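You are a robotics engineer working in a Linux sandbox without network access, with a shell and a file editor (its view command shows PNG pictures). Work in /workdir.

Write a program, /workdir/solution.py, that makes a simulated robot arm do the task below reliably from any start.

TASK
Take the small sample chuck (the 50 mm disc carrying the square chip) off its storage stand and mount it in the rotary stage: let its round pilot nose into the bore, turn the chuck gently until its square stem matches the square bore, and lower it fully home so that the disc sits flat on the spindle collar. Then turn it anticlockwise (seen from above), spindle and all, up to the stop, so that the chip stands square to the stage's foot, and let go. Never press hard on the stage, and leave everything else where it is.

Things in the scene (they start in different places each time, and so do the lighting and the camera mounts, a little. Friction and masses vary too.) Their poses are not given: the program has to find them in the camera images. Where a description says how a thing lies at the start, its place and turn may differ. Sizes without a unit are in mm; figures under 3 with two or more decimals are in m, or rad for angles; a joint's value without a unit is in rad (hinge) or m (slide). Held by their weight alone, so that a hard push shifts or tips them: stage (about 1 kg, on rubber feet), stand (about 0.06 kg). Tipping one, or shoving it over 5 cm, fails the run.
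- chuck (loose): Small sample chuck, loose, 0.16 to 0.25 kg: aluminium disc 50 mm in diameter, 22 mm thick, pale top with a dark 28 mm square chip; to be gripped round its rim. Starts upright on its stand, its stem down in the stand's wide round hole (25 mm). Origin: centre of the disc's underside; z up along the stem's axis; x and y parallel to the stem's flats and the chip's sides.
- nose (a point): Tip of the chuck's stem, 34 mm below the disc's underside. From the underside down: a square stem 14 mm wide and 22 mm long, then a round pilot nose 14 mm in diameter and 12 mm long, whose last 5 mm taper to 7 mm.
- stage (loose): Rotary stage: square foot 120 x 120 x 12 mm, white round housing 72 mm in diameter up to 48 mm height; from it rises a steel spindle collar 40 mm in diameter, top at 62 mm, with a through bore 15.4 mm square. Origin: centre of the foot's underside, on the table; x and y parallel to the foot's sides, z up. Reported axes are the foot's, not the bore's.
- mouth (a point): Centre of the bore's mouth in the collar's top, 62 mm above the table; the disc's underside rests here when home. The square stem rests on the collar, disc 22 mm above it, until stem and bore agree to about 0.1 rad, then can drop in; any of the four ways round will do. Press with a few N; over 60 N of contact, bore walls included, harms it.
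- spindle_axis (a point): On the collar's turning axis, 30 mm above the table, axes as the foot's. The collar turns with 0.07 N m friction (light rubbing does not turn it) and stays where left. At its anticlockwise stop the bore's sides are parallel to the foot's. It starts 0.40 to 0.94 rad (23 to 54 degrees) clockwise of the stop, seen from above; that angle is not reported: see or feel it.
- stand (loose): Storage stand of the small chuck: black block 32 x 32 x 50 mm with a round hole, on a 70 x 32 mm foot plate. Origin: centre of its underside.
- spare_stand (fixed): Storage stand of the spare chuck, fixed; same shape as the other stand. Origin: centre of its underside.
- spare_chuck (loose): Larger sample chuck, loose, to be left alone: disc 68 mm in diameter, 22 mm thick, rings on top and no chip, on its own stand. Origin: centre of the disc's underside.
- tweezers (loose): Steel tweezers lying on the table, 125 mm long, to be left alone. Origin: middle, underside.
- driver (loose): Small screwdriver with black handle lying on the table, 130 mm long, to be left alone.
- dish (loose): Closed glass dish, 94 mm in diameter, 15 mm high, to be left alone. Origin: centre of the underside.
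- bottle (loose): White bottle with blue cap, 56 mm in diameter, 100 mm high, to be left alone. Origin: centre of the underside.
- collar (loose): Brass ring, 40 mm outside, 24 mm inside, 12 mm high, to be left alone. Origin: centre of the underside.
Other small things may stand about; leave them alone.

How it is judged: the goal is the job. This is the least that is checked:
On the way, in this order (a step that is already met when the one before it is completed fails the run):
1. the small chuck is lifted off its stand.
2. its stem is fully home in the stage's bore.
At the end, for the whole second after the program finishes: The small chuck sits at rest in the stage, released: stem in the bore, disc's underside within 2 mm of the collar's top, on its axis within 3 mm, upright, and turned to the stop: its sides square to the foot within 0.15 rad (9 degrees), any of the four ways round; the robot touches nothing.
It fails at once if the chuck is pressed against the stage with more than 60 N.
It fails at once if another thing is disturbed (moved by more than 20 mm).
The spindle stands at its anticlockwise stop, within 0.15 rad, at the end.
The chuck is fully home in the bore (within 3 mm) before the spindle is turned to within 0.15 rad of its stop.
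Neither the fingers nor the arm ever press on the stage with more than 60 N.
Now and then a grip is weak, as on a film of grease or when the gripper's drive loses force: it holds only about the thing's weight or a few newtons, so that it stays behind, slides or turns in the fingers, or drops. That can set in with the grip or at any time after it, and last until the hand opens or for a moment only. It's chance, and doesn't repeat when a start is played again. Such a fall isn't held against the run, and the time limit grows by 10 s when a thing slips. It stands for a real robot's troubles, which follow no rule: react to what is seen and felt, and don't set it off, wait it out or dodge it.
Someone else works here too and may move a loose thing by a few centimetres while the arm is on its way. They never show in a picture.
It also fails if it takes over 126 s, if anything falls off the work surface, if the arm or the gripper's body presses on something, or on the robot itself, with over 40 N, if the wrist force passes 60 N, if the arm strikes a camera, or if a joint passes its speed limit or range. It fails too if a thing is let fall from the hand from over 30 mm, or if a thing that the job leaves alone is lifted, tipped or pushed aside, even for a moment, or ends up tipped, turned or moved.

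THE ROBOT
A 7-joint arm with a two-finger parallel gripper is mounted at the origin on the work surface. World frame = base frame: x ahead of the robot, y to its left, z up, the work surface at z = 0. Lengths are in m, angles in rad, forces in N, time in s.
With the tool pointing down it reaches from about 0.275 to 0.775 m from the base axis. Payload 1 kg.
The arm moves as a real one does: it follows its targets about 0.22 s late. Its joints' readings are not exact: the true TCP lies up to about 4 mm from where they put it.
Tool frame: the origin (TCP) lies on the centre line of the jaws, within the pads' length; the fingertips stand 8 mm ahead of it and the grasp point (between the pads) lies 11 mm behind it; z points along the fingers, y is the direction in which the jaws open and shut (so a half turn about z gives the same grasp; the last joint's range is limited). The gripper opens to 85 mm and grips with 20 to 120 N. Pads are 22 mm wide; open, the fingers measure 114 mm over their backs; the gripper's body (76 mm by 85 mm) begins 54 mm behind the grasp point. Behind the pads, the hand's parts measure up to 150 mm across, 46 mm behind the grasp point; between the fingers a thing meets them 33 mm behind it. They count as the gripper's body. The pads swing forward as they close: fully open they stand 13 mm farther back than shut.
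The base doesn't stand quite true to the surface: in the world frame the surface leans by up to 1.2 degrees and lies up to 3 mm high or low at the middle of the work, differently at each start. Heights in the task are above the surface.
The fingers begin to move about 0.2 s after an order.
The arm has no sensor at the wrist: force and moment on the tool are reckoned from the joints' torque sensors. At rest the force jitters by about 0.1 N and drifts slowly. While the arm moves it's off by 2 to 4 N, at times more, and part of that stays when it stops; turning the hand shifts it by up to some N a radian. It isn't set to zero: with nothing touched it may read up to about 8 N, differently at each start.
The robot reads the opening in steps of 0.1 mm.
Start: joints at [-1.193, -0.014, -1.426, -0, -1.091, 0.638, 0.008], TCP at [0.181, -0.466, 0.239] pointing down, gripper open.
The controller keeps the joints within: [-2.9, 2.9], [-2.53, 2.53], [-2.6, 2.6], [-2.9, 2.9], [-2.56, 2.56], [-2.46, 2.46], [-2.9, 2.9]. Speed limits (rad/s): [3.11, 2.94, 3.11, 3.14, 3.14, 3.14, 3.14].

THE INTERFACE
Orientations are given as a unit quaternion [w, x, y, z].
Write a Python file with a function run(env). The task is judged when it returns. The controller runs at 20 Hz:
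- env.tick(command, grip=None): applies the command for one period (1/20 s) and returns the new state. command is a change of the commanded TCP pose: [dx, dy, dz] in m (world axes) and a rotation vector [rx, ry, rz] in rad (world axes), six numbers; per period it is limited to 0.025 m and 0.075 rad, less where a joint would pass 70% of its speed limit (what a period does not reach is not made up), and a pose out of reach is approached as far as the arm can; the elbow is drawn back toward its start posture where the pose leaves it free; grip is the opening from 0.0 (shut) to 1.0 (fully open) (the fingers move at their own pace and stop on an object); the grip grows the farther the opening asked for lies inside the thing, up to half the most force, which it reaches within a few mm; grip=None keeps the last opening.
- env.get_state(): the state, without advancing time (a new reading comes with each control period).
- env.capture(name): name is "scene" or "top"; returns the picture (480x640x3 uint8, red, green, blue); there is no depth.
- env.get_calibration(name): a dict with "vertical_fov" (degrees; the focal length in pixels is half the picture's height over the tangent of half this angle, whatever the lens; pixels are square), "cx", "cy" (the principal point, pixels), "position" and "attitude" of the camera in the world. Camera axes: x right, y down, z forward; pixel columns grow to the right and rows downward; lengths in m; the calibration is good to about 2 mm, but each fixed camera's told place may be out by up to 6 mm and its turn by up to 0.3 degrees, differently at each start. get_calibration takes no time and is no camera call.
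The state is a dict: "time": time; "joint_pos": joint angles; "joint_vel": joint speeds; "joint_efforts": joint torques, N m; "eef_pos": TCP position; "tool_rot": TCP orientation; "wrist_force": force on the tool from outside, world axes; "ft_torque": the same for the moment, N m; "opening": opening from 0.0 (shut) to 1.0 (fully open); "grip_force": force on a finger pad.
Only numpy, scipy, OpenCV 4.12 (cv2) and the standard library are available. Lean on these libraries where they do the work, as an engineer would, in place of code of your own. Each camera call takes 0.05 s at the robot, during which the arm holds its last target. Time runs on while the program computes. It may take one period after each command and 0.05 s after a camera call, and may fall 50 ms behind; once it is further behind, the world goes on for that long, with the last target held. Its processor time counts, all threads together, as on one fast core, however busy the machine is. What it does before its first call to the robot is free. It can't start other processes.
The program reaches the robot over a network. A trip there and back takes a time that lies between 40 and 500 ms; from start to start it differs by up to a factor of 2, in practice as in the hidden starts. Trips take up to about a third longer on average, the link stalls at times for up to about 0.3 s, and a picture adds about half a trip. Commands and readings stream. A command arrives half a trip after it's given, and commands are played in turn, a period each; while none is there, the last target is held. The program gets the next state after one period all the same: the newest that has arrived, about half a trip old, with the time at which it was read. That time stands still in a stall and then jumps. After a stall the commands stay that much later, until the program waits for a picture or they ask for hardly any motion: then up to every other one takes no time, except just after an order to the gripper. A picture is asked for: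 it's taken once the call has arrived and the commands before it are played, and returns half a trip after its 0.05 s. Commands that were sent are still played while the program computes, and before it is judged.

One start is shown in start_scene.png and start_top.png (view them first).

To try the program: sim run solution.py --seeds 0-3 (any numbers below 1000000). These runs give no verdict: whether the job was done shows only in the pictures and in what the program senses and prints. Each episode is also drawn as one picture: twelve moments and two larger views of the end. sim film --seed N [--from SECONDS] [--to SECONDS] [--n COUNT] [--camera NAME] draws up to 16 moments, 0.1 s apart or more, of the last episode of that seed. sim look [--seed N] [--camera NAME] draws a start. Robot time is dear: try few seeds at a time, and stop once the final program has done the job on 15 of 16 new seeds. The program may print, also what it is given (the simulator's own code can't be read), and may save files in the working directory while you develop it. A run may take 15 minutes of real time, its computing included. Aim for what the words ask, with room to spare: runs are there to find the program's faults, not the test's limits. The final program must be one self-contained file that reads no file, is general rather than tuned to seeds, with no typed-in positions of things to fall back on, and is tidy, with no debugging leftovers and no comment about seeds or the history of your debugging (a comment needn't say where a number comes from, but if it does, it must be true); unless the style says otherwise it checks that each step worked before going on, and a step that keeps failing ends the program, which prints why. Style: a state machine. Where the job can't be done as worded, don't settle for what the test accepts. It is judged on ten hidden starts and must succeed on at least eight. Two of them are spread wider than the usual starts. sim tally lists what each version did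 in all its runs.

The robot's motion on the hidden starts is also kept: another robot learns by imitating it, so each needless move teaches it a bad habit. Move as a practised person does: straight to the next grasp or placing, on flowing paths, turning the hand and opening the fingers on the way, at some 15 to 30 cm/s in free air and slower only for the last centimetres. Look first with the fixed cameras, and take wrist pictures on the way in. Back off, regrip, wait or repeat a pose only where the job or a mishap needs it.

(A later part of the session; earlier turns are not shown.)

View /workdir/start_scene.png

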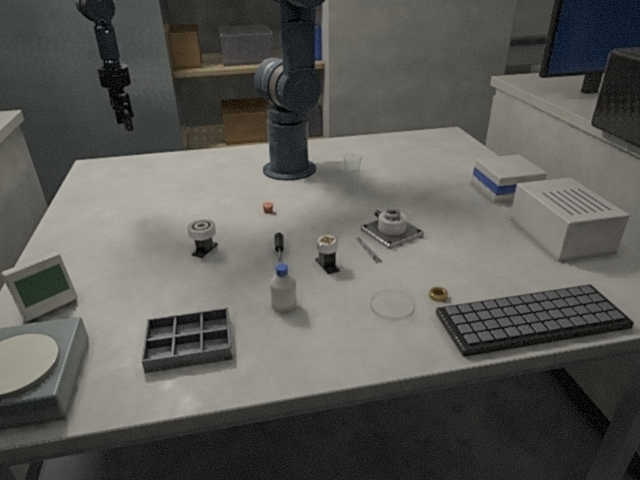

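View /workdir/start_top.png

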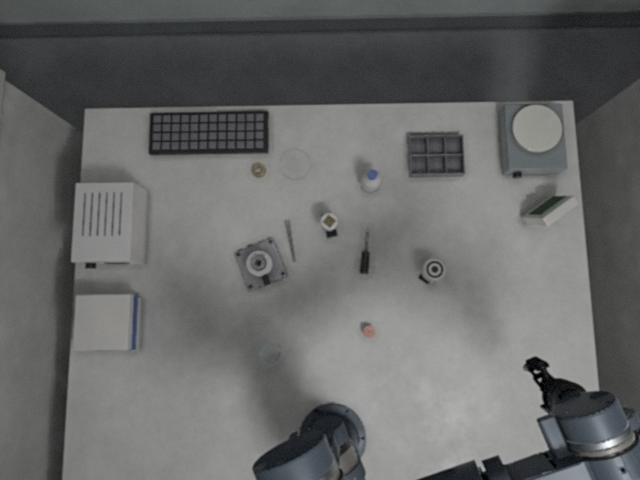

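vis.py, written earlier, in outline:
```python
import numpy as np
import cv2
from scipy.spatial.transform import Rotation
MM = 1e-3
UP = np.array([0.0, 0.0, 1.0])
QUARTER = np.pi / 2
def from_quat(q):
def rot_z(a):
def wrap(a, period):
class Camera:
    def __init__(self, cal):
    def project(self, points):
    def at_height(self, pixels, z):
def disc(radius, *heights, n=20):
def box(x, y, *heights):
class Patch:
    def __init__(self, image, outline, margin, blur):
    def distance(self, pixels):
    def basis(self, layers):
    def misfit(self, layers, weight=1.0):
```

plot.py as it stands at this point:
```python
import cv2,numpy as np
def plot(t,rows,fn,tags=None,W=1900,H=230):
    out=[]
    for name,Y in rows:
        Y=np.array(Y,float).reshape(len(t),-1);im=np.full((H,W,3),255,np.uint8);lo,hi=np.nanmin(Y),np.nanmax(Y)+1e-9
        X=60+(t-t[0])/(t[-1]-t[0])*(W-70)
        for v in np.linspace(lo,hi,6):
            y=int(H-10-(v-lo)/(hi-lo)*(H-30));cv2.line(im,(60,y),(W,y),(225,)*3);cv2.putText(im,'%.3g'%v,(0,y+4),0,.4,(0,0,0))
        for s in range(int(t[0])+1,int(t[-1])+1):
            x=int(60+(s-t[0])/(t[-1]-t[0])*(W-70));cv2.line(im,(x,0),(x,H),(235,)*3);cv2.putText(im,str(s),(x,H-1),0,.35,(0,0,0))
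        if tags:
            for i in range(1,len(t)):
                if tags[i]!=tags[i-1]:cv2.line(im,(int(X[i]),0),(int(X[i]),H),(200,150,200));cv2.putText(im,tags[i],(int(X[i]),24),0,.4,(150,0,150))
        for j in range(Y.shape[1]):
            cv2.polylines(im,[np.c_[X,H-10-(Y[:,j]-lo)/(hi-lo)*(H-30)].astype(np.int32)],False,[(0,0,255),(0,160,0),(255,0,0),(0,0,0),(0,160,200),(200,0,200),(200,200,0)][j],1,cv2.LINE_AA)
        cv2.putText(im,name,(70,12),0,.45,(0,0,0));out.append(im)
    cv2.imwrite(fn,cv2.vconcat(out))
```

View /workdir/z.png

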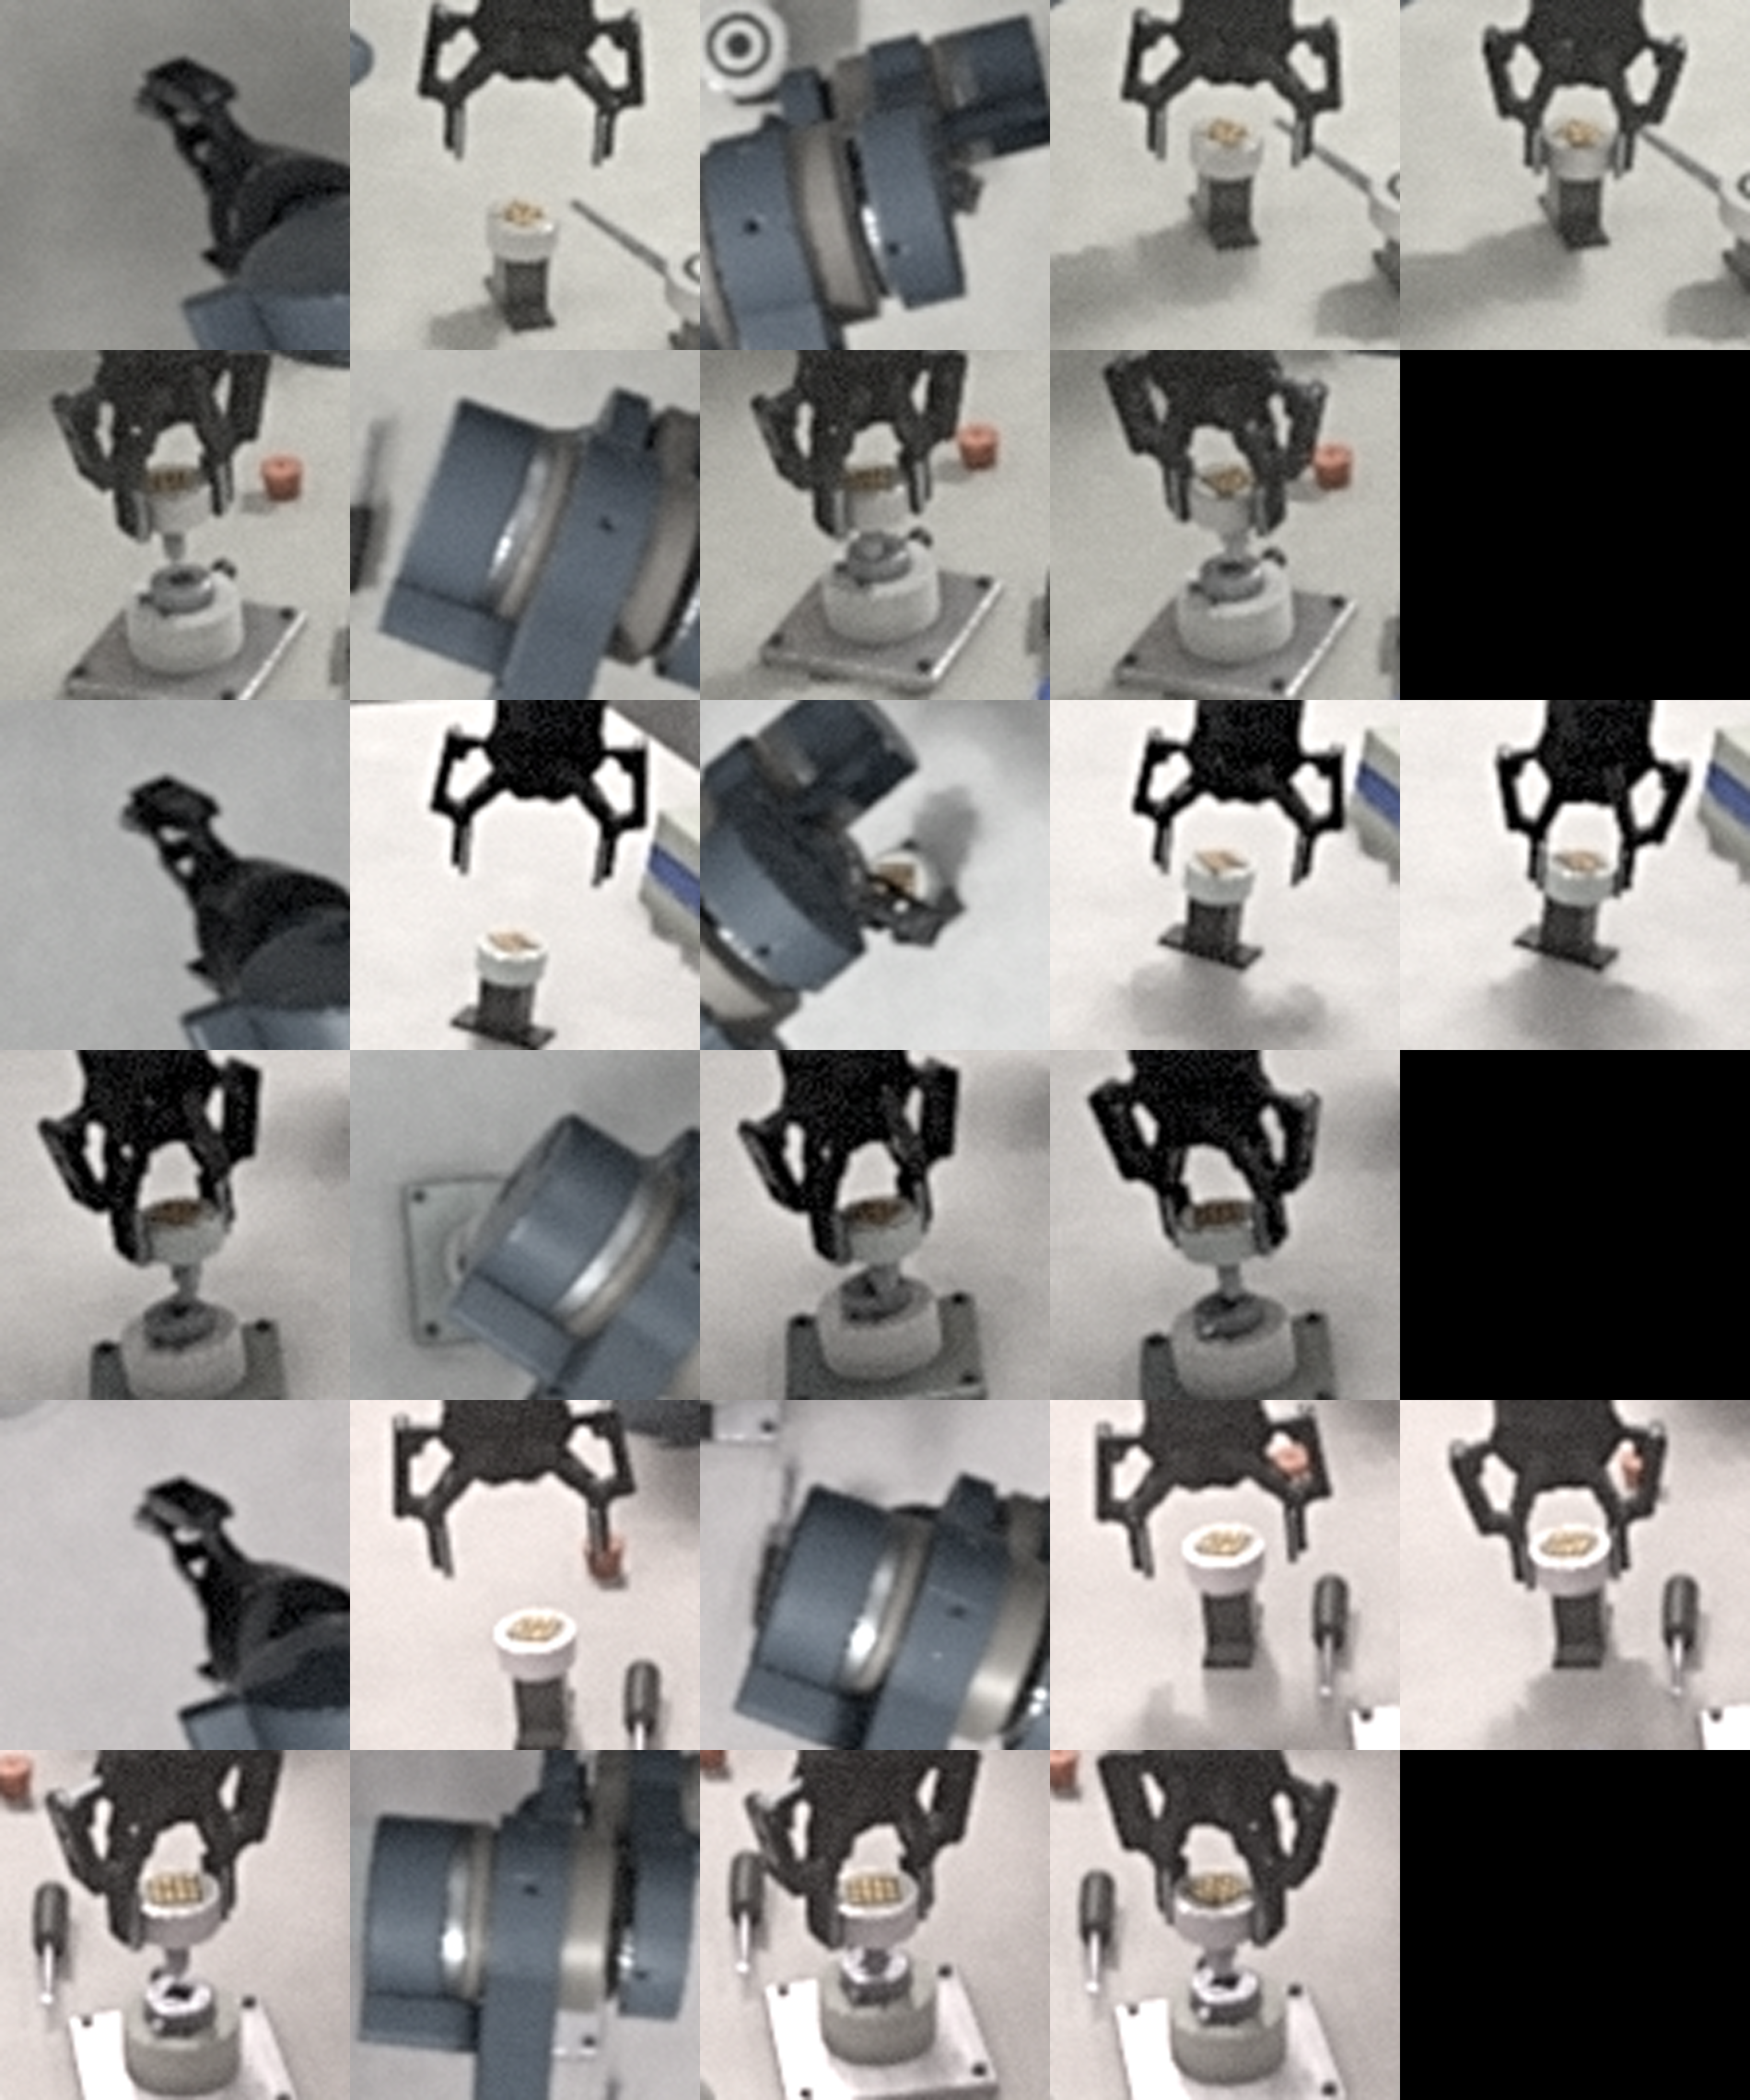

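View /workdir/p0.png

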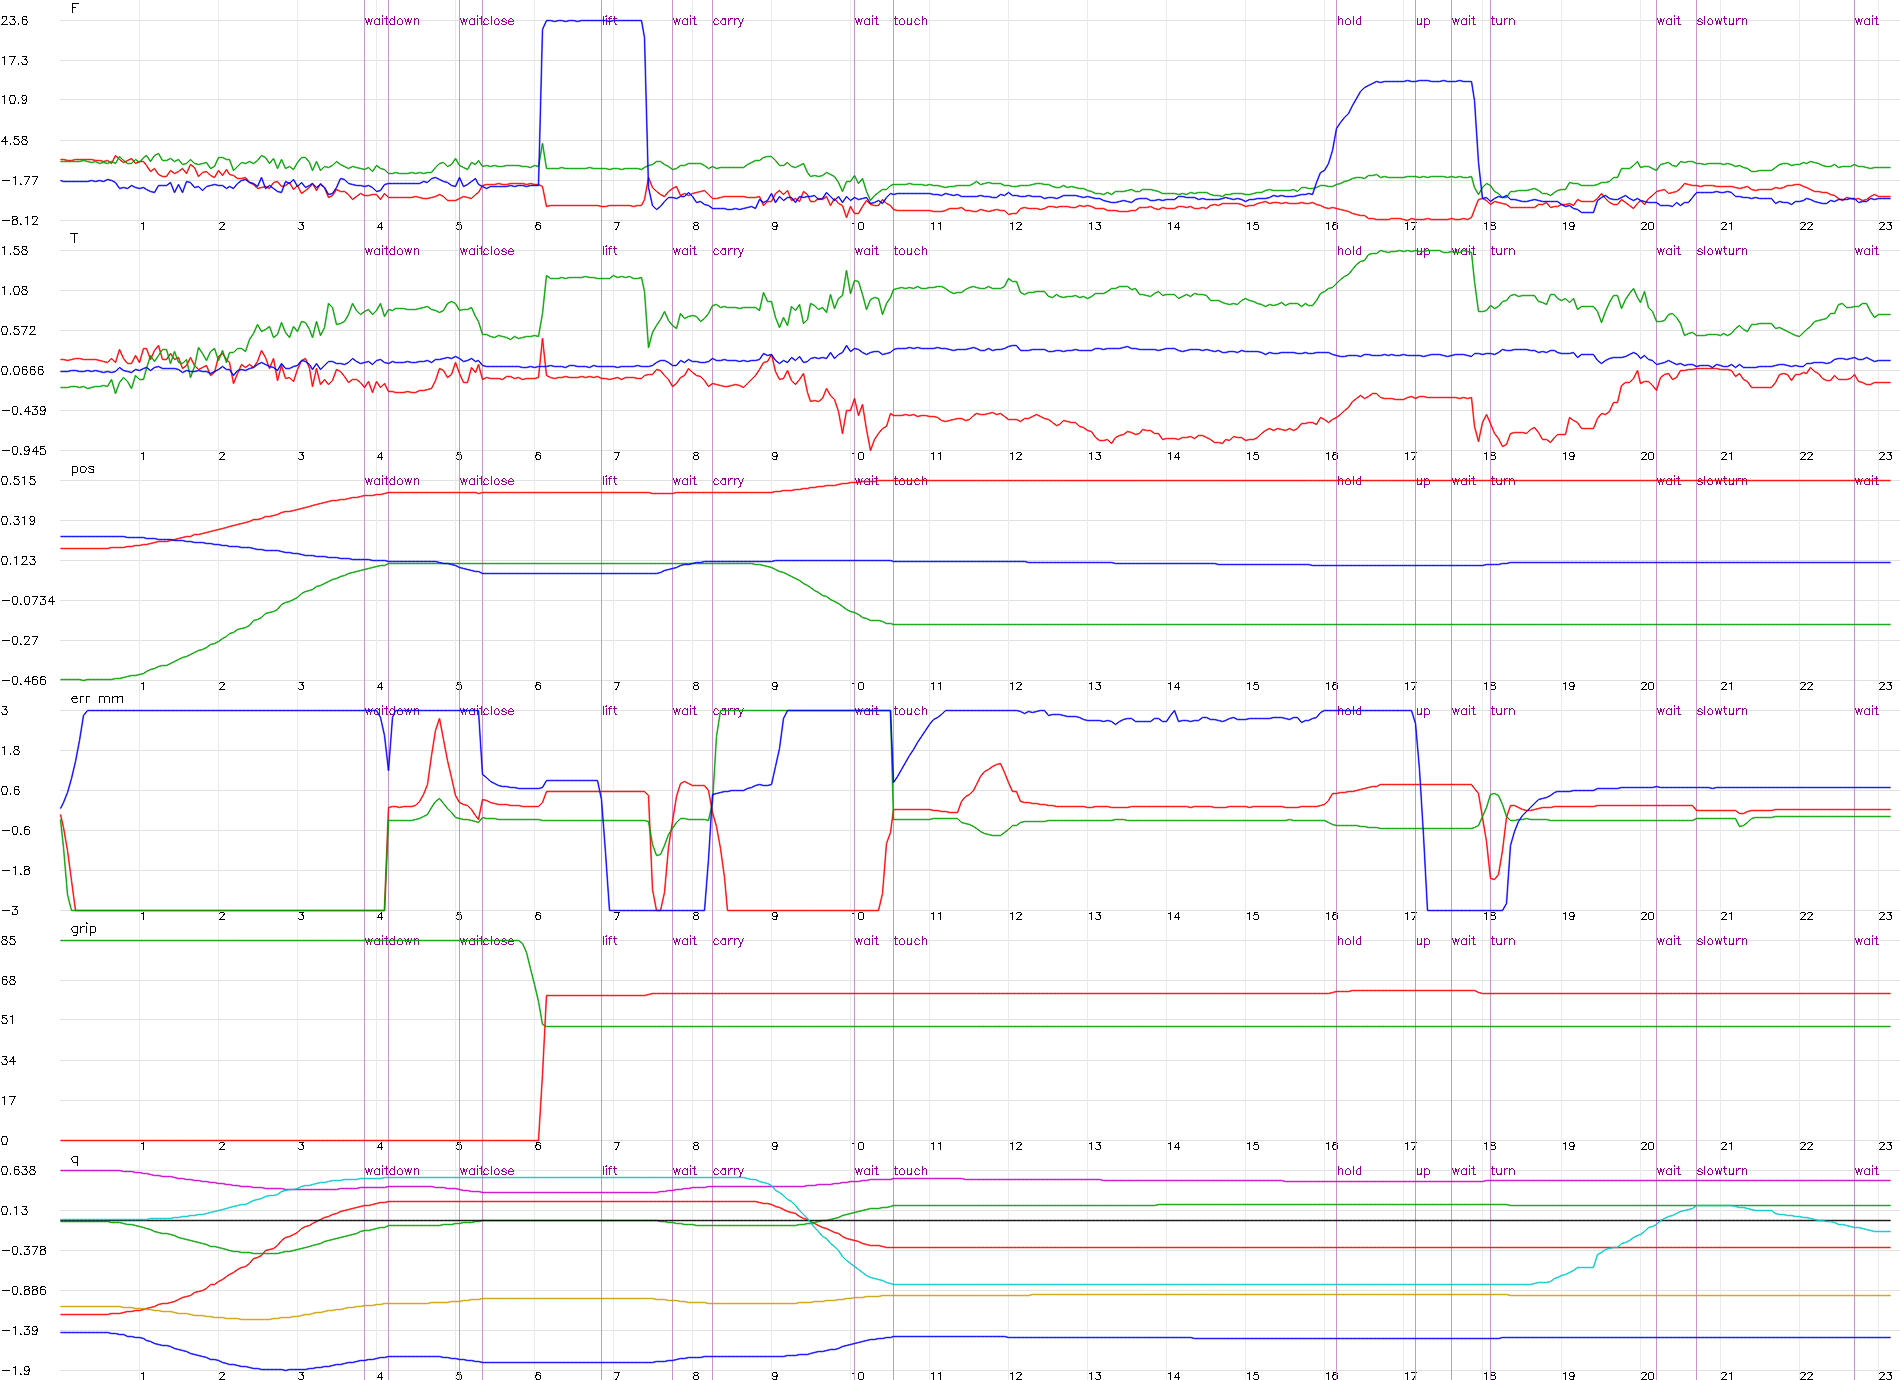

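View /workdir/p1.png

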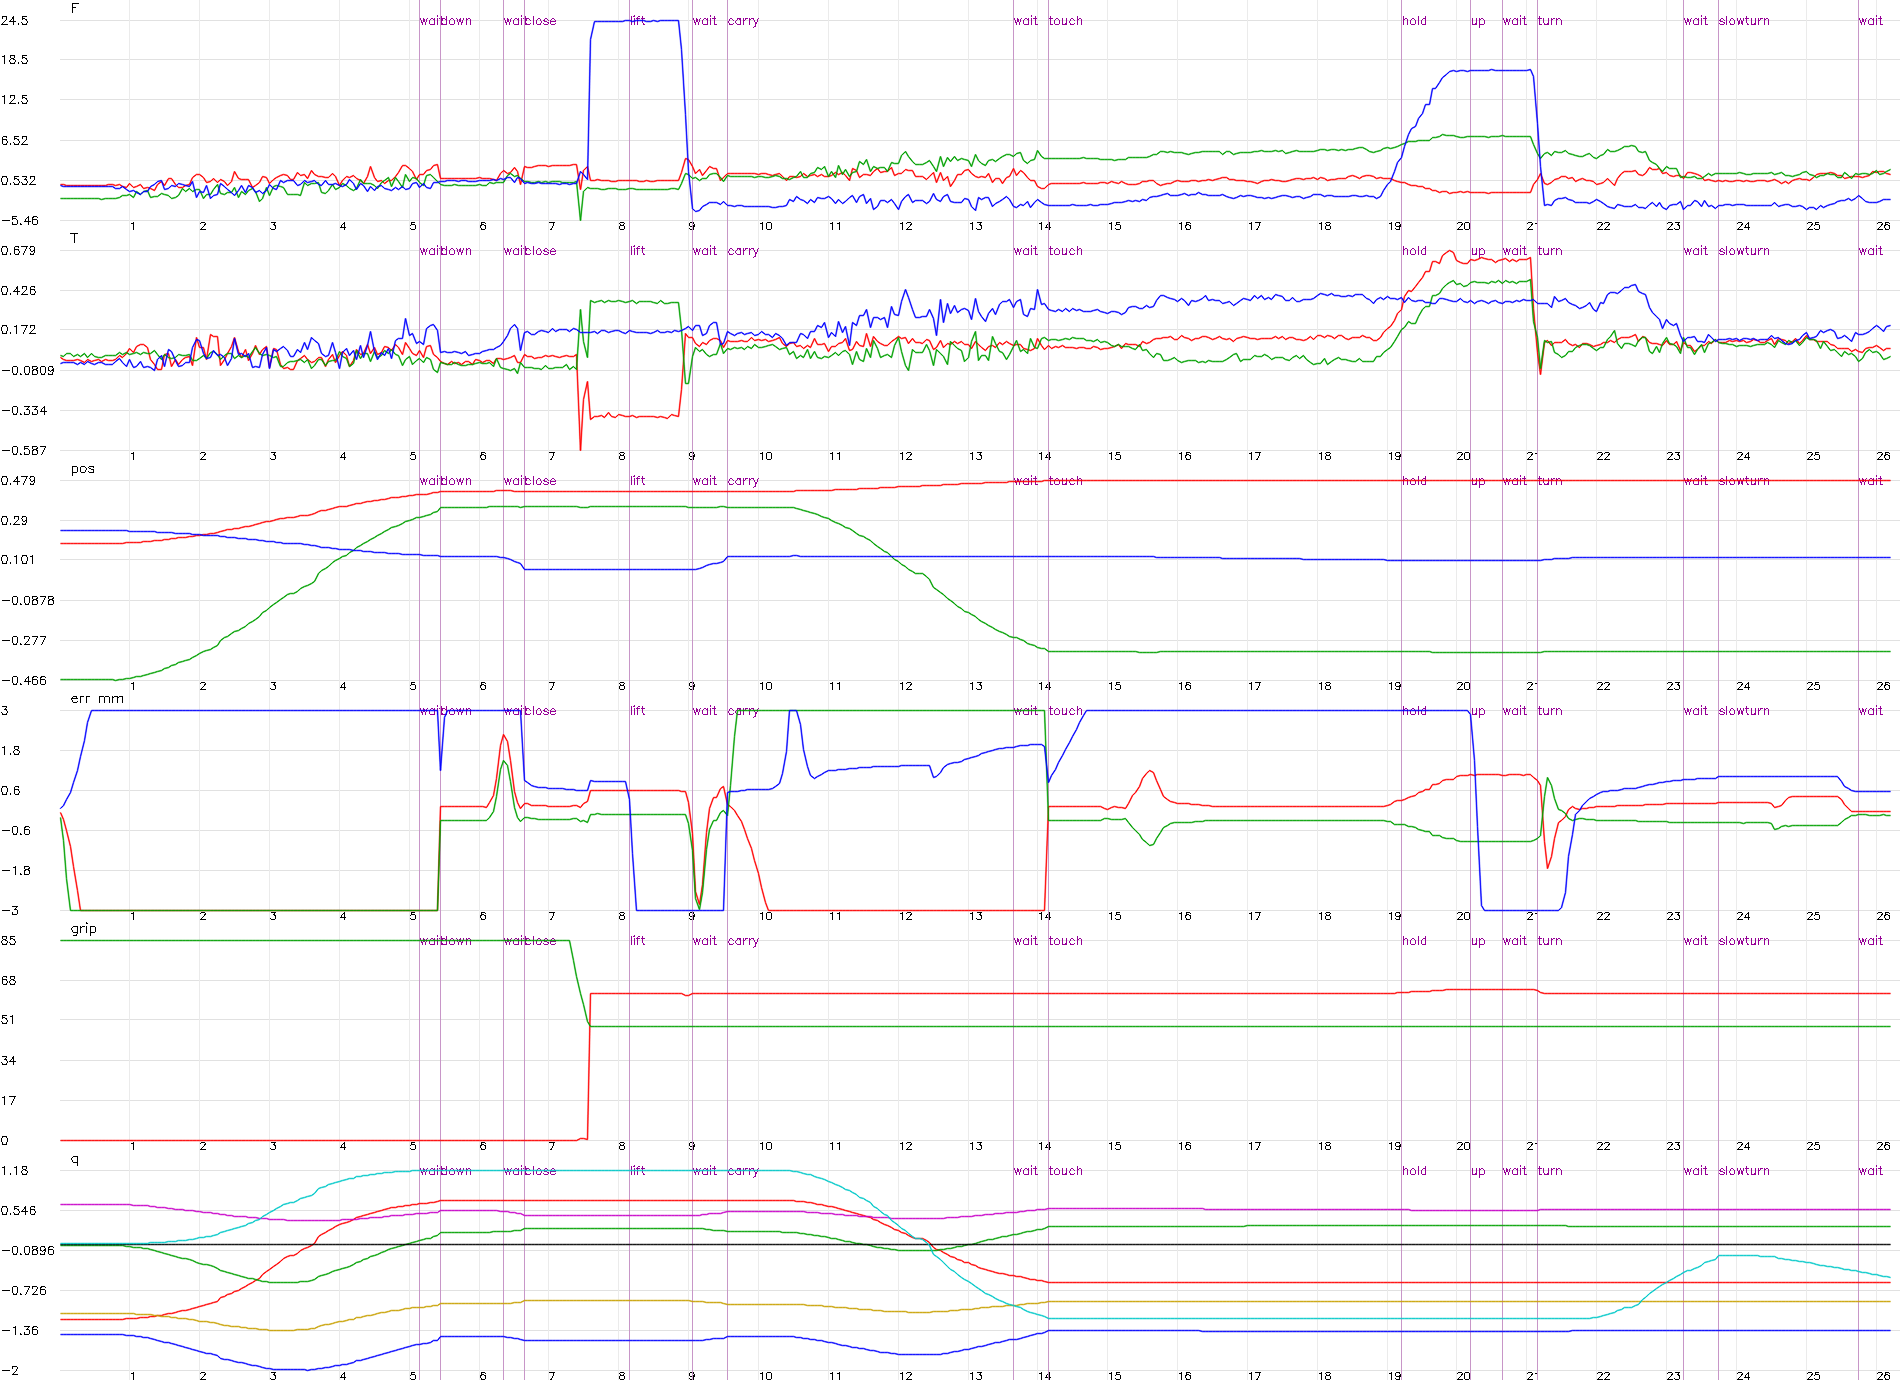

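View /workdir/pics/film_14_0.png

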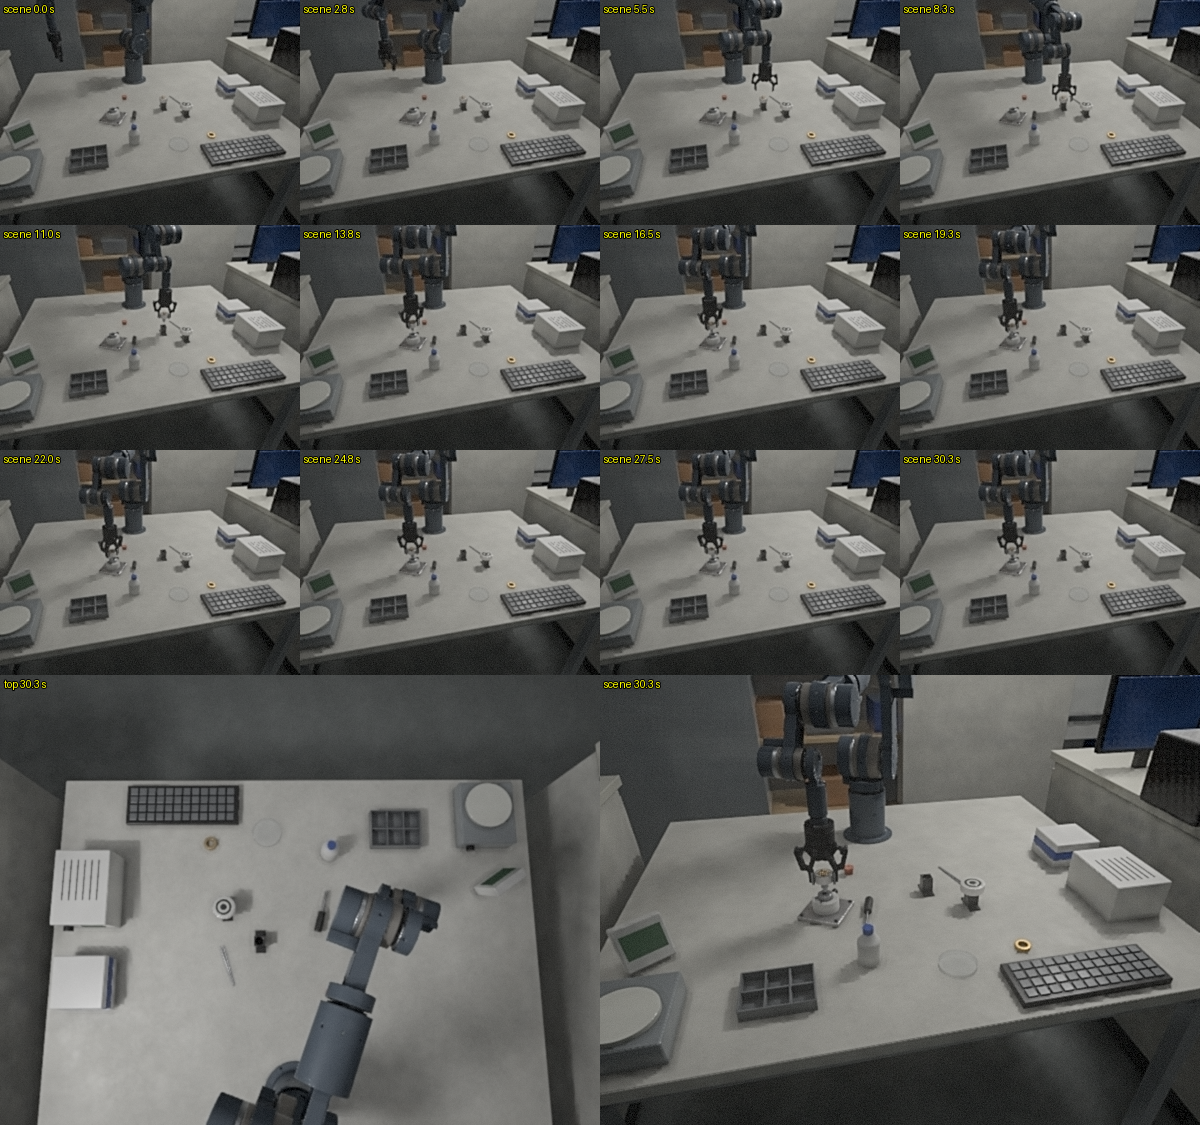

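```bash
cd /workdir; cat > v4.py <<'E'
import pickle
from vis import *
from plot import plot
for k in range(3):
    d=pickle.load(open('data/e%02d.pkl'%k,'rb'));L=d['log'];g=lambda n:np.array([l[n] for l in L])
    t=np.arange(len(L))*.05
    R=np.array([from_quat(q) for q in g('tool_rot')])
    er=Rotation.from_matrix(R@g('cR').transpose(0,2,1)).as_rotvec()
    plot(t,[('F',g('wrist_force')),('Tz,-j7',np.c_[g('ft_torque')[:,2],-g('joint_efforts')[:,6]]),('roterr',np.clip(er,-.02,.02)),('q7',g('joint_pos')[:,6])],'p%d.png'%k,list(g('tag')),H=160)
    for tag,n,im,s,p,R in d['pics']:print(k,tag,n,round(s['time'],2),((s['eef_pos']-p)*1e3).round(2))
    print(d['c'],d['m'],[l['eef_pos'] for l in L if l['tag']=='hold'][-1])
cv2.imwrite('z.png',cv2.vconcat([cv2.imread('p%d.png'%k) for k in range(3)]))
T=[]
for k in range(3):
  d=pickle.load(open('data/e%02d.pkl'%k,'rb'));row=[]
  for tag,n,im,s,p,R in d['pics']:
    if n=='scene' and tag in('hover','lifted','over'):
        cam=Camera(d['cal'][n]);u,v=cam.project(s['eef_pos']).astype(int);r=32
        row.append(cv2.resize((255*(im[v-r-5:v+r-5,u-r:u+r,::-1]/200.)**.7).clip(0,255).astype(np.uint8),None,fx=10,fy=10,interpolation=cv2.INTER_CUBIC))
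  T.append(cv2.hconcat(row))
cv2.imwrite('z2.png',cv2.vconcat(T))
E
python3 v4.py
```

View /workdir/z.png

View /workdir/z2.png

```text
0 start scene 0.33 [ 0.    0.01 -0.01]
0 start top 0.82 [-0.    0.01 -0.  ]
0 hover scene 5.54 [-0.06 -0.37  0.75]
0 hover top 6.02 [ 0.09 -0.32  0.62]
0 around scene 7.69 [ 0.38 -0.22  1.19]
0 closed scene 9.69 [ 0.56 -0.31  0.88]
0 lifted scene 11.55 [ 0.02 -0.46  0.38]
0 over scene 14.36 [-0.09 -0.16  0.82]
0 over top 14.86 [-0.   -0.28  0.63]
0 touch scene 21.93 [ 0.77 -0.54  3.12]
0 turned scene 26.11 [-0.03 -0.26  0.66]
[0.45188897 0.106788   0.072     ] [ 0.5010213 -0.1918065  0.062    ] [ 0.51478872 -0.19235148  0.09771994]
1 start scene 0.55 [-0. -0.  0.]
1 start top 1.43 [-0. -0. -0.]
1 hover scene 7.8 [ 0.07 -0.5   0.73]
1 hover top 8.57 [ 0.1  -0.31  0.62]
1 around scene 10.57 [ 0.25 -0.17  1.  ]
1 closed scene 13.0 [ 0.58 -0.12  0.86]
1 lifted scene 15.19 [ 0.17 -0.48  0.48]
1 over scene 20.55 [ 0.08 -0.17  0.64]
1 over top 21.38 [ 0.11 -0.31  0.62]
1 touch scene 28.12 [ 1.05 -0.95  3.39]
1 turned scene 32.59 [ 0.22 -0.38  0.99]
[0.42666888 0.35207333 0.072     ] [ 0.46521403 -0.33285037  0.062     ] [ 0.47925745 -0.33379818  0.10019537]
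2 start scene 0.36 [-0. -0.  0.]
2 start top 0.83 [-0.  0. -0.]
2 hover scene 4.49 [-0.05 -0.65  0.74]
2 hover top 5.01 [ 0.06 -0.43  0.63]
2 around scene 6.7 [ 0.39 -0.27  1.15]
2 closed scene 8.69 [ 0.52 -0.31  0.87]
2 lifted scene 10.59 [ 0.08 -0.13  0.45]
2 over scene 12.86 [-0.15 -0.5   0.98]
2 over top 13.35 [ 0.08 -0.23  0.63]
2 touch scene 20.23 [ 1.11 -0.52  3.39]
2 turned scene 24.37 [-0.09  0.06  0.66]
[ 0.48936374 -0.16994228  0.072     ] [ 0.66422831 -0.05142775  0.062     ] [ 0.67832451 -0.05195397  0.09858651]
```

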